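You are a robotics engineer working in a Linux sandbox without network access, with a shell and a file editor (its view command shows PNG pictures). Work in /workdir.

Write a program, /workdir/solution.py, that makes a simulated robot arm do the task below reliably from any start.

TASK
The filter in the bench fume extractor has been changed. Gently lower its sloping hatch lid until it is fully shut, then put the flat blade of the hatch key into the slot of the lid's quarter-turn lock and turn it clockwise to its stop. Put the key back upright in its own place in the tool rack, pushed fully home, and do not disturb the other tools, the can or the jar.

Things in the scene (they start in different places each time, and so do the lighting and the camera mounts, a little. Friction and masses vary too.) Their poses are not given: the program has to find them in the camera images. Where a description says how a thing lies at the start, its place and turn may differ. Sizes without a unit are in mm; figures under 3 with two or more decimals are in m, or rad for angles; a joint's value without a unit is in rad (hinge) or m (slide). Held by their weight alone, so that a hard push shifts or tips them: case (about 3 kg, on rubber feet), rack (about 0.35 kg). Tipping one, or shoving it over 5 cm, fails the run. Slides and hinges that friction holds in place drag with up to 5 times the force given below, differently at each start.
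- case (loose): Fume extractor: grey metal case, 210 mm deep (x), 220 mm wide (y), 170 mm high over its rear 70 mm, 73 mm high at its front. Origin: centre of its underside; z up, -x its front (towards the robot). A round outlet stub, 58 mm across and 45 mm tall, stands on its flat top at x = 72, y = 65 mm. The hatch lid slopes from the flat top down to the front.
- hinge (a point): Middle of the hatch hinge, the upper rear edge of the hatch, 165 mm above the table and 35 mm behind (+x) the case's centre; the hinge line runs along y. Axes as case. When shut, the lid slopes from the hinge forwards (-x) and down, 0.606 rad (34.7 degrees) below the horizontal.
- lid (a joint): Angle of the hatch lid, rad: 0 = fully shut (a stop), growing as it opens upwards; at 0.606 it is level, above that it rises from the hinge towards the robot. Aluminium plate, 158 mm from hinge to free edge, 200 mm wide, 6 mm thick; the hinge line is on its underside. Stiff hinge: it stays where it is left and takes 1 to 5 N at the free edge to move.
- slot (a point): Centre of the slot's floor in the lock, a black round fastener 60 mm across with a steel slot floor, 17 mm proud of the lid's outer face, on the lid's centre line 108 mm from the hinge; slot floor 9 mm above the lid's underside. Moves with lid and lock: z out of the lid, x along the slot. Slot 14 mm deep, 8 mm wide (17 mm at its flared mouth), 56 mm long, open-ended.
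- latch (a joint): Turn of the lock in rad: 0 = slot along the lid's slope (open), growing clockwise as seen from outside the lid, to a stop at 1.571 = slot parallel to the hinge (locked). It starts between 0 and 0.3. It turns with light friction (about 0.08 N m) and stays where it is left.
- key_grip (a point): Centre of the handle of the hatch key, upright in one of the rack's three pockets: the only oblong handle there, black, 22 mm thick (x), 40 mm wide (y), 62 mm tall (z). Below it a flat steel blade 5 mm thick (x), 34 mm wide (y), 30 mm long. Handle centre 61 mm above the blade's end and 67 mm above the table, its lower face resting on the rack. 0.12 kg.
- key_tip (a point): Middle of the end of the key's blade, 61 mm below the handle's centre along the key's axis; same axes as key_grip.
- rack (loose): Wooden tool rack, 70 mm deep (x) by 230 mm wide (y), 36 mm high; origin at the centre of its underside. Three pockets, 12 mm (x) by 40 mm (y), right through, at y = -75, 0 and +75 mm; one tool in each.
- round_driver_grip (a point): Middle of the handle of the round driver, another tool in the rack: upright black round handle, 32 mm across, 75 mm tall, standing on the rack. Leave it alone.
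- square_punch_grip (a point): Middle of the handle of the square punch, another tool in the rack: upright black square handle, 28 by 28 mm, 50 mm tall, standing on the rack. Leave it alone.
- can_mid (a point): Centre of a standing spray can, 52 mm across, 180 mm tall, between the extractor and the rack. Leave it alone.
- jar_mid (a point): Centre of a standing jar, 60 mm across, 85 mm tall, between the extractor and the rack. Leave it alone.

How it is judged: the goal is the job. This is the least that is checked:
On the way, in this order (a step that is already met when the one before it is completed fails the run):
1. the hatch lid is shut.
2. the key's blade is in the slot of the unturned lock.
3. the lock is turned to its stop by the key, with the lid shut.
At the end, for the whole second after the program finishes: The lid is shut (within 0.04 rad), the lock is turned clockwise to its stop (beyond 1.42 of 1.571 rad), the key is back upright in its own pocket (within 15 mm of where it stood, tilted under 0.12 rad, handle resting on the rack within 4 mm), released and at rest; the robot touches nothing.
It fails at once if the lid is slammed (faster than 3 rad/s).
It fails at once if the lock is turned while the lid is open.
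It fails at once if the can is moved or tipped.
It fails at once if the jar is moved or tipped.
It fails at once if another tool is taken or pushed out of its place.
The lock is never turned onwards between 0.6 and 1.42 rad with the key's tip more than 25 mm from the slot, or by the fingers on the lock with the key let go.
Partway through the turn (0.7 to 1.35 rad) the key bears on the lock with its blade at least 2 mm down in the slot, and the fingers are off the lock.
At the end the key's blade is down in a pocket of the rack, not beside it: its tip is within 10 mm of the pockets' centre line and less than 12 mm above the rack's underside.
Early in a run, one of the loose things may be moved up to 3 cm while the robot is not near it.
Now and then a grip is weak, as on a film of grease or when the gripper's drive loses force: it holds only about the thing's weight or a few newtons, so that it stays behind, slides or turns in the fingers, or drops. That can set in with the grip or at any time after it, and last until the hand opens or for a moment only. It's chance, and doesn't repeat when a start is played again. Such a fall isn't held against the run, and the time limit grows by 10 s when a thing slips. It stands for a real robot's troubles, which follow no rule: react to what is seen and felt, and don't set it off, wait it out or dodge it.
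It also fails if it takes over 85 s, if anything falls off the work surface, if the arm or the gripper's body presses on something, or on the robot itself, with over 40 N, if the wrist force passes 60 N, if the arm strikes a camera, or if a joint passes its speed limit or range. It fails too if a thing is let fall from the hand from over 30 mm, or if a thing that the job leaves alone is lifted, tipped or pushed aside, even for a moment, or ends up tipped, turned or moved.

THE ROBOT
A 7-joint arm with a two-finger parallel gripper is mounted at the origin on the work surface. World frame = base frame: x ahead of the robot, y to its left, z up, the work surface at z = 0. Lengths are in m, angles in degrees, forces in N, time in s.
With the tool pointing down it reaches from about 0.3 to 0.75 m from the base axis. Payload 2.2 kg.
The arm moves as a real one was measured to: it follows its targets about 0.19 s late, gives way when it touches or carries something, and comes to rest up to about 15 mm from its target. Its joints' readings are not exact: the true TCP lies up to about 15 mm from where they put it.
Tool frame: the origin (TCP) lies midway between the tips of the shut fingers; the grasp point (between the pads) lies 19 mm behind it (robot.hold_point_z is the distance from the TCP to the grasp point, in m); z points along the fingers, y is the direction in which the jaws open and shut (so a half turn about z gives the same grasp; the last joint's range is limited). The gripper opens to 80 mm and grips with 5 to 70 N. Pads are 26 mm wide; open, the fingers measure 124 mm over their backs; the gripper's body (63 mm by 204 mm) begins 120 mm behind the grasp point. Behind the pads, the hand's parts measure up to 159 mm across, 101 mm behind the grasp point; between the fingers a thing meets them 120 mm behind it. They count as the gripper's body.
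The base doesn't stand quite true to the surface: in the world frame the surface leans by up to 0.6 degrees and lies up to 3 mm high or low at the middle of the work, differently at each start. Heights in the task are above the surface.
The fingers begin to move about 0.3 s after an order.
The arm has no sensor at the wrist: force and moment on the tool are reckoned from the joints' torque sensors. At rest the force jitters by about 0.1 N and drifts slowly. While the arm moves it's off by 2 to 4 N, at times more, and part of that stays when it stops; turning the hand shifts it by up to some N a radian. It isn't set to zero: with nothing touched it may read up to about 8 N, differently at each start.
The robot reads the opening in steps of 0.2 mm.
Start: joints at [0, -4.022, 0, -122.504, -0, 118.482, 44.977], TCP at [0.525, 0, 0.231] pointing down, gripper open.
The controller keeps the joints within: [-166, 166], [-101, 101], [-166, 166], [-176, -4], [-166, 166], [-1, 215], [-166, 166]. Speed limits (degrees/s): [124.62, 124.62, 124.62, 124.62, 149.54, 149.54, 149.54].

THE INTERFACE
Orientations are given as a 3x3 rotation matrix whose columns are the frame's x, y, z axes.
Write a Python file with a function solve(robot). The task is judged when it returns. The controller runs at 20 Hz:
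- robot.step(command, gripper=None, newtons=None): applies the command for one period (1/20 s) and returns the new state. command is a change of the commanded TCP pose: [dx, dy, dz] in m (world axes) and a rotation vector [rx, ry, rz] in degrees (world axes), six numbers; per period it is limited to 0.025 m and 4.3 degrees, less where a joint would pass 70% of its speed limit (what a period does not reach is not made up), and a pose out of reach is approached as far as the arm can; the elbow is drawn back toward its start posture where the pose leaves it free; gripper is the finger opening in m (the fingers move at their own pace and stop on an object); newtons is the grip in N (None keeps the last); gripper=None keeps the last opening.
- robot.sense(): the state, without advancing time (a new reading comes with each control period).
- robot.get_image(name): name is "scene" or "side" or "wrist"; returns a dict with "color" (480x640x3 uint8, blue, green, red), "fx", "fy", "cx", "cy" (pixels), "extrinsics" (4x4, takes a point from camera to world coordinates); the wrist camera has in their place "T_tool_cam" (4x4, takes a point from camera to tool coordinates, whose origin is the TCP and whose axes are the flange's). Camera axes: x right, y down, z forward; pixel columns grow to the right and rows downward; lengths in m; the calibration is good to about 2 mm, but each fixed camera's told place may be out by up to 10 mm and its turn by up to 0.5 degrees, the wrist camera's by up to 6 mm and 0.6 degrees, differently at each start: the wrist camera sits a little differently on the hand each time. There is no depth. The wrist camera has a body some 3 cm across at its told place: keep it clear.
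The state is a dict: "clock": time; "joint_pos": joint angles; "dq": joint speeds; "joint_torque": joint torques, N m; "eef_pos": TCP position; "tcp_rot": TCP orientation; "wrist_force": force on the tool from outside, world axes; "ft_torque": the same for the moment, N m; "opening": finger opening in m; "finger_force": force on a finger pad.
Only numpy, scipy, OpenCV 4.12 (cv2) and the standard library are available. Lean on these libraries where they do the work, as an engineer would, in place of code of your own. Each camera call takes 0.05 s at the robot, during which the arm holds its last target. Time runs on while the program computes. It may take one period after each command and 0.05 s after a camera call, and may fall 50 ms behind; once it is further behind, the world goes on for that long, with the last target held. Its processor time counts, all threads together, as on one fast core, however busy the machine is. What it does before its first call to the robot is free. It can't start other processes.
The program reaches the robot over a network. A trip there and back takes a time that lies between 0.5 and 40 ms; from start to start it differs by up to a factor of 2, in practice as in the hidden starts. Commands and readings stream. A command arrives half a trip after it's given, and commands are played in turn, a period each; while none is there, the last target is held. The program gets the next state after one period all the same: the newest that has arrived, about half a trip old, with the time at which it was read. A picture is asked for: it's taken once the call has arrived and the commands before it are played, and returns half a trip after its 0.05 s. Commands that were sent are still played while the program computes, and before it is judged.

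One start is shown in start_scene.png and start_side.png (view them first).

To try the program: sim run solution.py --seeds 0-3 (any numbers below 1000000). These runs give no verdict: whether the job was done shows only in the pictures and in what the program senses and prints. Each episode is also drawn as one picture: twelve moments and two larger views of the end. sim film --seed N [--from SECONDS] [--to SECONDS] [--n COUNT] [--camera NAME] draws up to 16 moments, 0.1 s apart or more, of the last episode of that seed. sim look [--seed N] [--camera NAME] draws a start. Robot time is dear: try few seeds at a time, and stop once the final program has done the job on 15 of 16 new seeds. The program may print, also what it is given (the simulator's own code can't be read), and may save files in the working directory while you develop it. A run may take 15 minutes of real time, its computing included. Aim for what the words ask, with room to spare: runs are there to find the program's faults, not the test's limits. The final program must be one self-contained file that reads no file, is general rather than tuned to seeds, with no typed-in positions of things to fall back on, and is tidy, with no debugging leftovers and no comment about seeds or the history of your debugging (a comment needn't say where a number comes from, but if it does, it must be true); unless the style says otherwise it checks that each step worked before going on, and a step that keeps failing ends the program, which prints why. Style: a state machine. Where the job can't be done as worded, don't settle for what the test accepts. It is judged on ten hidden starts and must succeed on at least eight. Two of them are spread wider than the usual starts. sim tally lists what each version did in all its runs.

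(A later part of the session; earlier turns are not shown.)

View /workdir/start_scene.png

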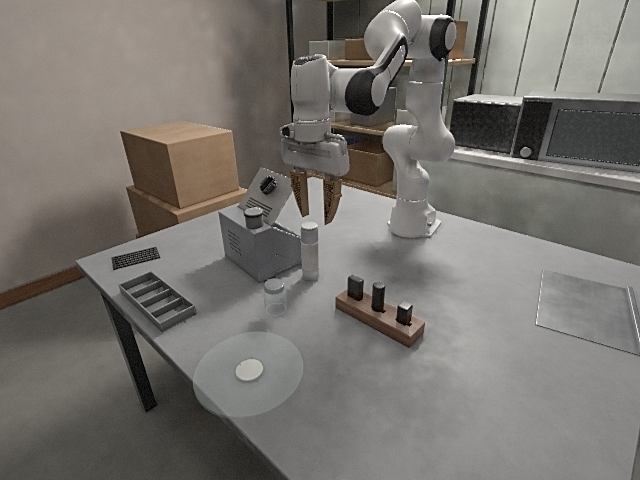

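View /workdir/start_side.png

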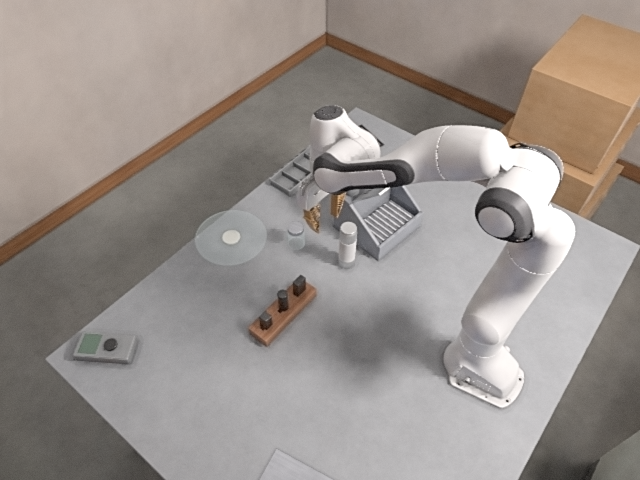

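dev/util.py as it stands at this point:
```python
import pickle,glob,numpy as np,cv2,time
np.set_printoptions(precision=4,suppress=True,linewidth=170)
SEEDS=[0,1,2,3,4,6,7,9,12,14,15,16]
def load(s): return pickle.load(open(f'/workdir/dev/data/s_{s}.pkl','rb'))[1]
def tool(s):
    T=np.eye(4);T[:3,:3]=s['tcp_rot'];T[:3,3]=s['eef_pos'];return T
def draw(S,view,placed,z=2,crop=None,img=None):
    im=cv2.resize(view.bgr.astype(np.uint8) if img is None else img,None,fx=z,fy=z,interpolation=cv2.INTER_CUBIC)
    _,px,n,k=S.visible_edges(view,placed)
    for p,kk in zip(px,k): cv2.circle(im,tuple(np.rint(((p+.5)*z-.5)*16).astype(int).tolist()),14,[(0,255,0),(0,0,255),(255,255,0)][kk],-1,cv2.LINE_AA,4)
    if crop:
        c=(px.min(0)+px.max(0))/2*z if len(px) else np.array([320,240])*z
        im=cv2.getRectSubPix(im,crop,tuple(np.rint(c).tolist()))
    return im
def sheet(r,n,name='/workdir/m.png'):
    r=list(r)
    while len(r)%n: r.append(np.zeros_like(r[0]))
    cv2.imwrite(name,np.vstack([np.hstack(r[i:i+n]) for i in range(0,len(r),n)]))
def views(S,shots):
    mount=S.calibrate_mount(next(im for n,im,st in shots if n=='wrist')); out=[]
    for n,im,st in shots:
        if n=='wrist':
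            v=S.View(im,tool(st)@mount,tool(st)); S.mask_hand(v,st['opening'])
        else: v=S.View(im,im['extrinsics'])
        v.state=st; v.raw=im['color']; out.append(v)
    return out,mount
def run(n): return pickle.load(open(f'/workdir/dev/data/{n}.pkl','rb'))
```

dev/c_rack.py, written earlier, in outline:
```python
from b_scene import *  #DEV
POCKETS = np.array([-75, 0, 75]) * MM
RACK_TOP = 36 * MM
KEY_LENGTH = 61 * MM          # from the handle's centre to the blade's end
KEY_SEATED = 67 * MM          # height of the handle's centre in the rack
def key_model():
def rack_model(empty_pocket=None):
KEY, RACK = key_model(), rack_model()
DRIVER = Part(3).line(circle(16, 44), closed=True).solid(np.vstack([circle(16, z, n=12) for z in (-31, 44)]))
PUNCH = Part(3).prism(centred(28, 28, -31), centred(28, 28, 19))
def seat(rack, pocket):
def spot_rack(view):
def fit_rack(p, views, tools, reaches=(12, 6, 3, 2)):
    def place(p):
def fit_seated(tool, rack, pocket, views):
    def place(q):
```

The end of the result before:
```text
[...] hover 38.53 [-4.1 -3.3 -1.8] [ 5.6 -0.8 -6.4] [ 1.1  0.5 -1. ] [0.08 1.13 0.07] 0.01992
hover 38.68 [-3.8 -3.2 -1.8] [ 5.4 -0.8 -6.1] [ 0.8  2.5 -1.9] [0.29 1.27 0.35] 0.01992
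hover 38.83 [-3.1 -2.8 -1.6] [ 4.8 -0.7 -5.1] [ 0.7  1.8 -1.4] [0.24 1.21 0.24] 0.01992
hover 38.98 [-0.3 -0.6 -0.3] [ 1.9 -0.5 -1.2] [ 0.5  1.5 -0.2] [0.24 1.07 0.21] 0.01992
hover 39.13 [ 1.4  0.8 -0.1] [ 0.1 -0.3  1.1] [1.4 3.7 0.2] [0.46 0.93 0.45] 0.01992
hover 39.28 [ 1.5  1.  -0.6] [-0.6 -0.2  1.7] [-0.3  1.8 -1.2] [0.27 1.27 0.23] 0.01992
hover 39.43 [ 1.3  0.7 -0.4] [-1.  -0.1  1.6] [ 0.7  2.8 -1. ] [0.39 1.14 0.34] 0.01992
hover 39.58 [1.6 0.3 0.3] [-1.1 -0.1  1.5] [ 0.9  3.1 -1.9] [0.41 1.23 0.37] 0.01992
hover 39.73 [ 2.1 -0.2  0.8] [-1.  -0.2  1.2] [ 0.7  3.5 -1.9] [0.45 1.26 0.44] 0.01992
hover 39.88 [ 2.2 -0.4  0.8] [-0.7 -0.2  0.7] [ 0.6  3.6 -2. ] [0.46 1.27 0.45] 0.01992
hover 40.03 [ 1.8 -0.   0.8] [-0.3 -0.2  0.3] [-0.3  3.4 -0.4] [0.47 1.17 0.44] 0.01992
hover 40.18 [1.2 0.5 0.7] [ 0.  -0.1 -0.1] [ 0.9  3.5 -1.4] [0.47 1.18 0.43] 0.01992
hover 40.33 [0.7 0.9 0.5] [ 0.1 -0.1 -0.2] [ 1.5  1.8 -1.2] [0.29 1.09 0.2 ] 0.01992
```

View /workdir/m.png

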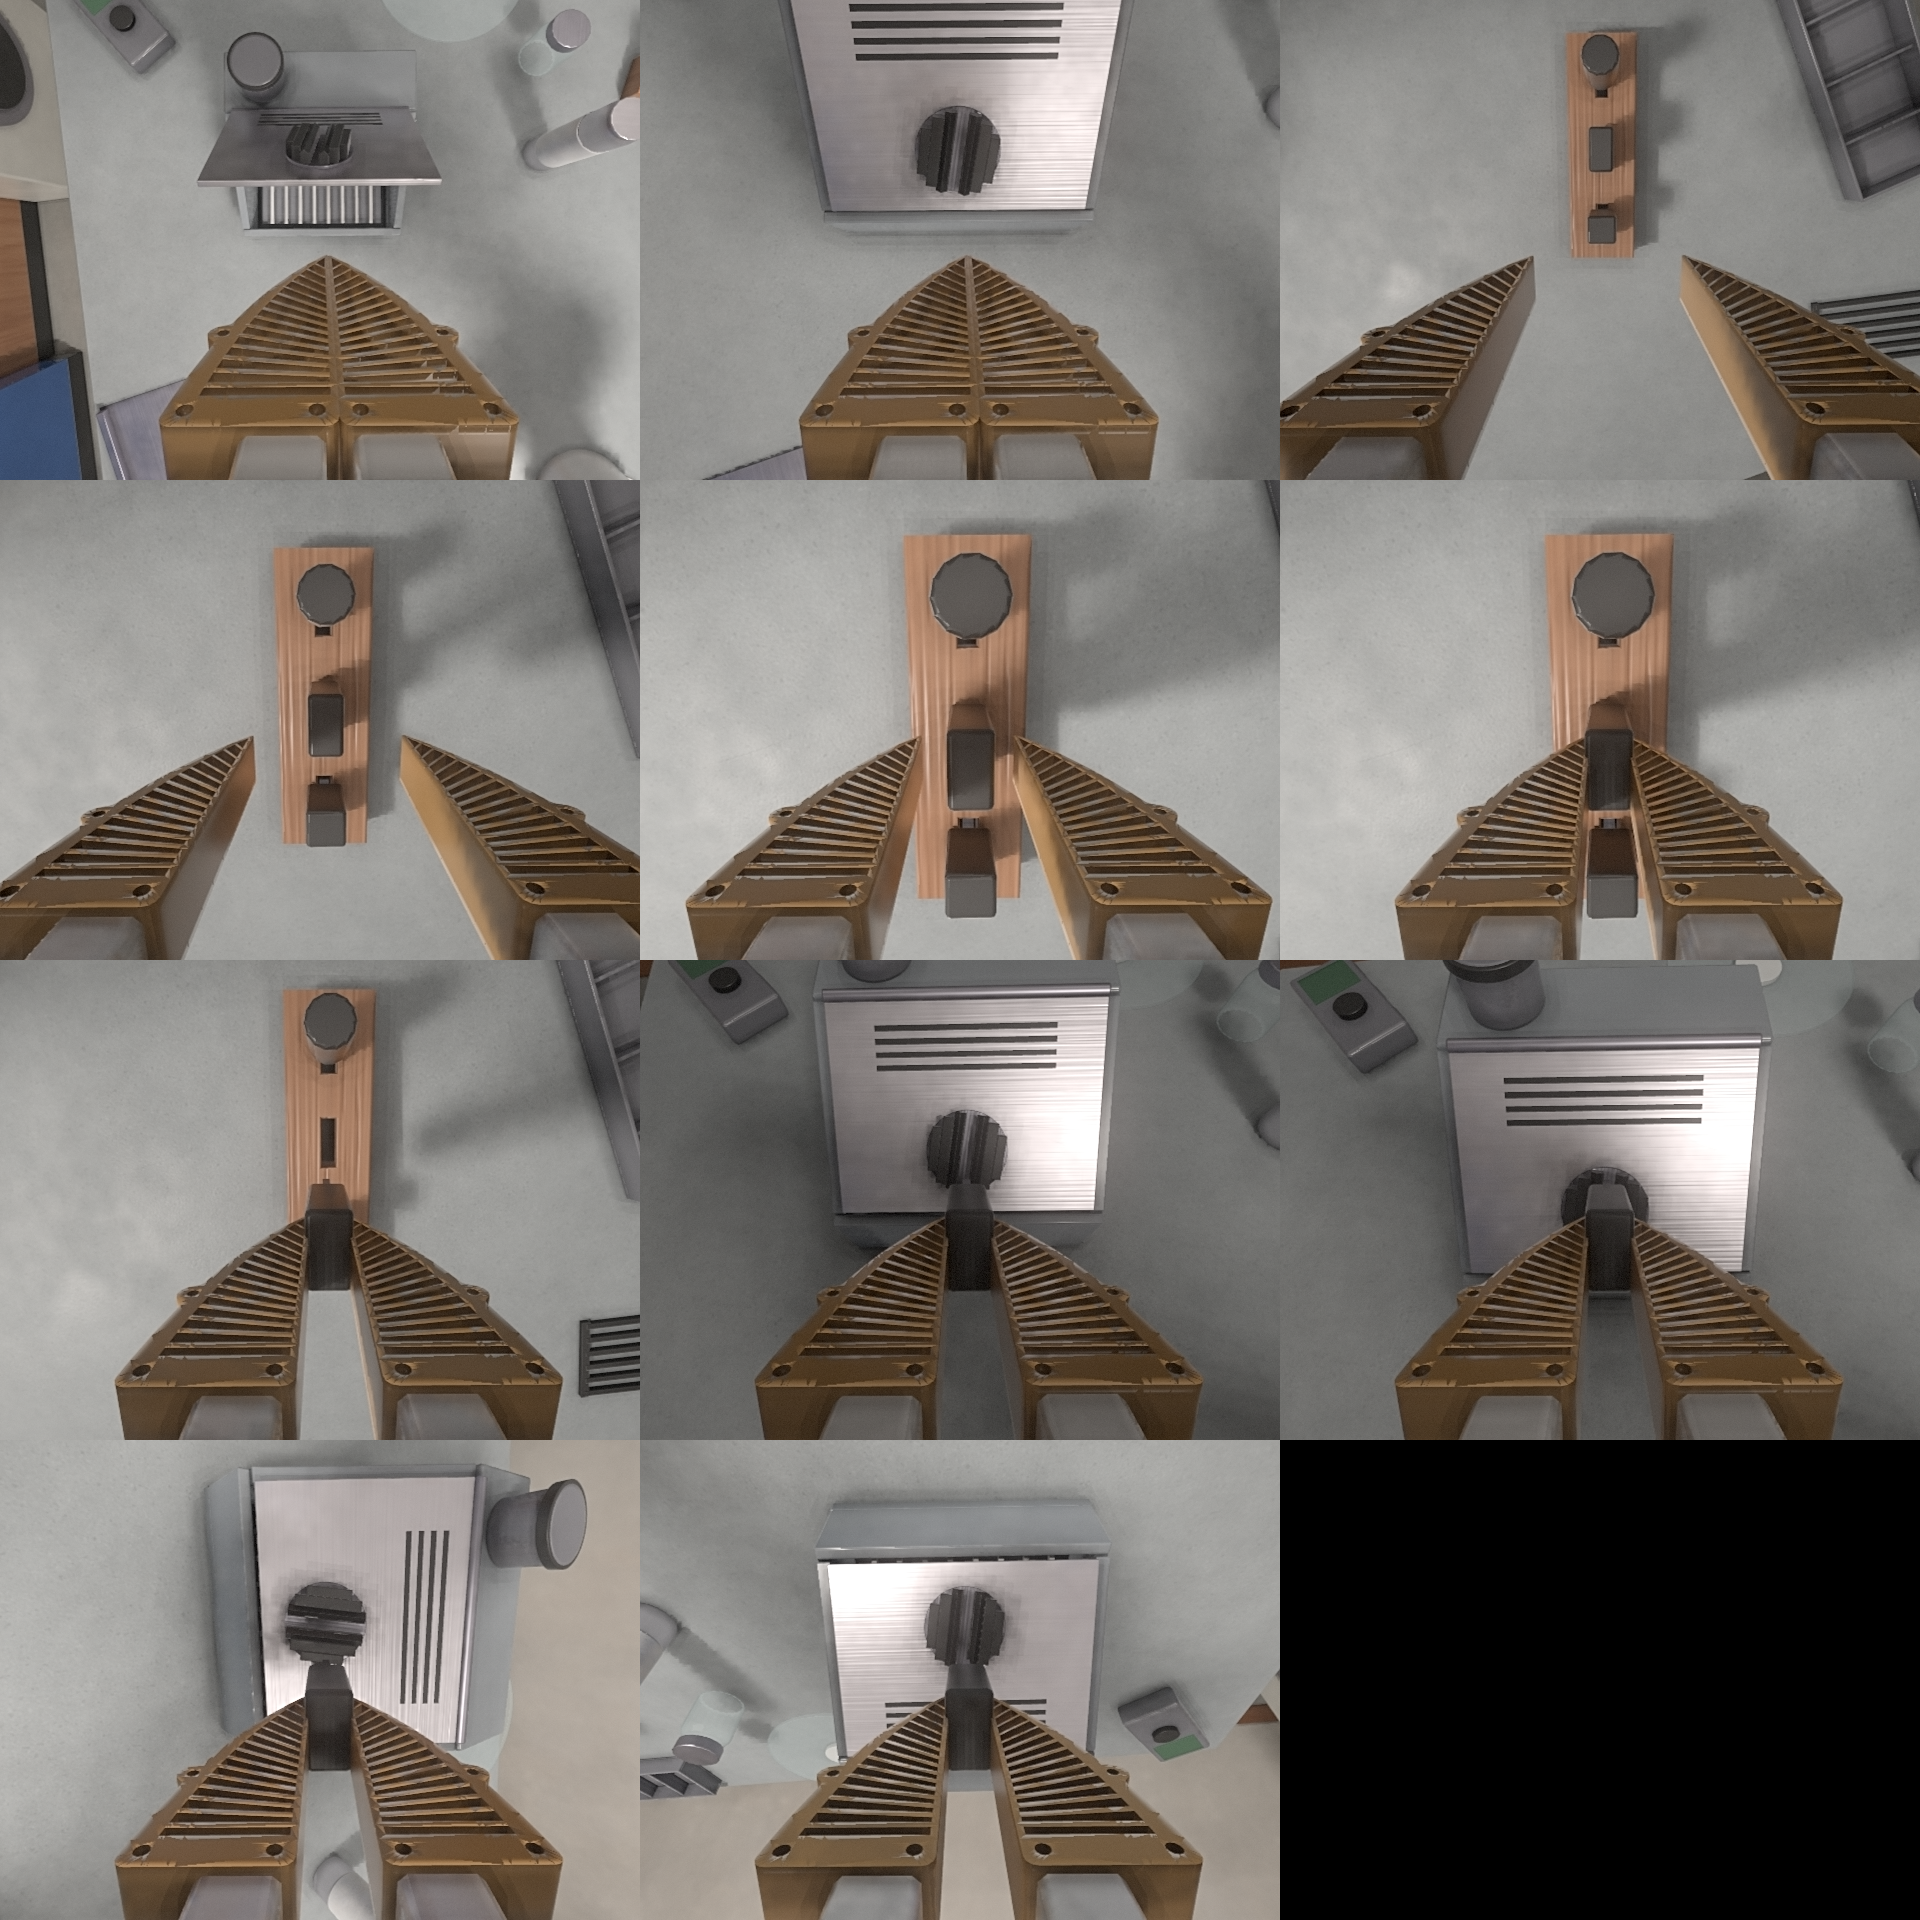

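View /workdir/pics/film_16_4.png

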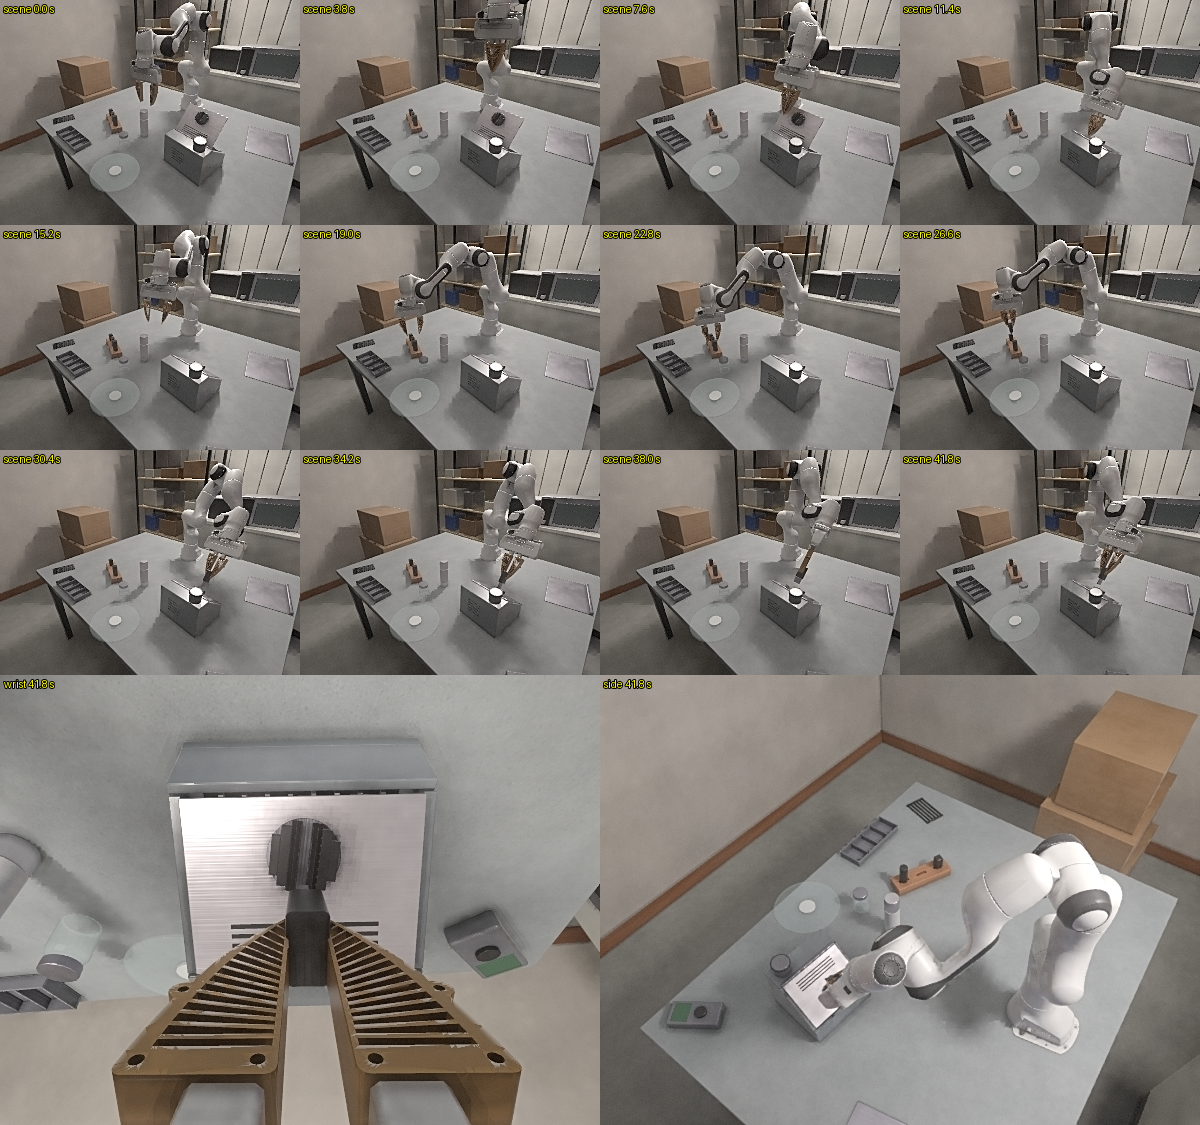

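```bash
cd /workdir/dev; cat > t6.py <<'E'
from util import *
import c_rack as S
from c_rack import *
log,shots,_=run('a_4'); V,mount=views(S,shots); W=[v for v in V if v.tool is not None]
print(difference(mount,shots[0][1]['T_tool_cam'])/np.r_[[MM]*3,[DEG]*3])
r=[];r2=[]
p=np.array([.57,.33,.005,0,0,-.1,0])
for i in(2,3,4,10,11,12,13):
    v=W[i]; best=None
    for dx in(-.01,0,.01):
      for dy in(-.01,0,.01):
        p0=p+[dx,dy,0,0,0,0,1.46 if i<4 else 0]
        f=fit_edges(place_case,p0,[.02]*3+[2*DEG]*2+[4*DEG,.1 if i<4 else .01],[v],(10,6,3,2,2))
        if best is None or f[1]>best[1]: best=f
    q=best[0];L=lid_frame(standing(q),q[6]); print(i,q,best[1],apply(L,[-.108,0,.009]))
    r.append(draw(S,v,place_case(q),1.5,None,v.raw))
    if i>3:
        g=np.stack(np.meshgrid(np.arange(-148,-68,.2),np.arange(40,-40,-.2),[23]),-1)[:,:,0]*MM
        im=cv2.remap(v.raw,v.project(apply(L,g)).astype(np.float32),None,cv2.INTER_CUBIC)
        r2.append(cv2.resize((255*(im/255.)**.6).astype(np.uint8),None,fx=1.5,fy=1.5))
sheet(r[1:3]+r[5:],2);sheet(r2,3,'/workdir/m2.png')
E
python3 t6.py
```

View /workdir/m.png

View /workdir/m2.png

```text
[ 0.0179  0.3795 -4.9879 -0.0494 -0.0176  0.0047]
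2 [ 0.5704  0.3257  0.0034 -0.0174 -0.0147 -0.1055  1.4796] 0.8481481481481481 [0.5393 0.333  0.2564]
3 [ 0.5847  0.3327  0.0049 -0.0118 -0.0814 -0.0987  1.5387] 0.7577854671280276 [0.5419 0.3379 0.2593]
4 [ 0.5662  0.3415  0.0116 -0.0113  0.0112 -0.0913  0.0067] 0.7809187279151943 [0.5084 0.3481 0.1237]
10 [ 0.5758  0.341   0.0009  0.0149 -0.0182 -0.0686  0.0017] 0.670846394984326 [0.5149 0.3434 0.1109]
11 [ 0.5653  0.343   0.0098  0.0013  0.0004 -0.0745  0.0024] 0.7265625 [0.5065 0.3473 0.121 ]
12 [ 0.5606  0.3391  0.0114 -0.0116  0.0327 -0.086   0.004 ] 0.7840236686390533 [0.5054 0.3455 0.1245]
13 [ 0.5692  0.3403  0.011   0.0088 -0.0025 -0.0776  0.0027] 0.6465863453815262 [0.5101 0.3439 0.122 ]
```

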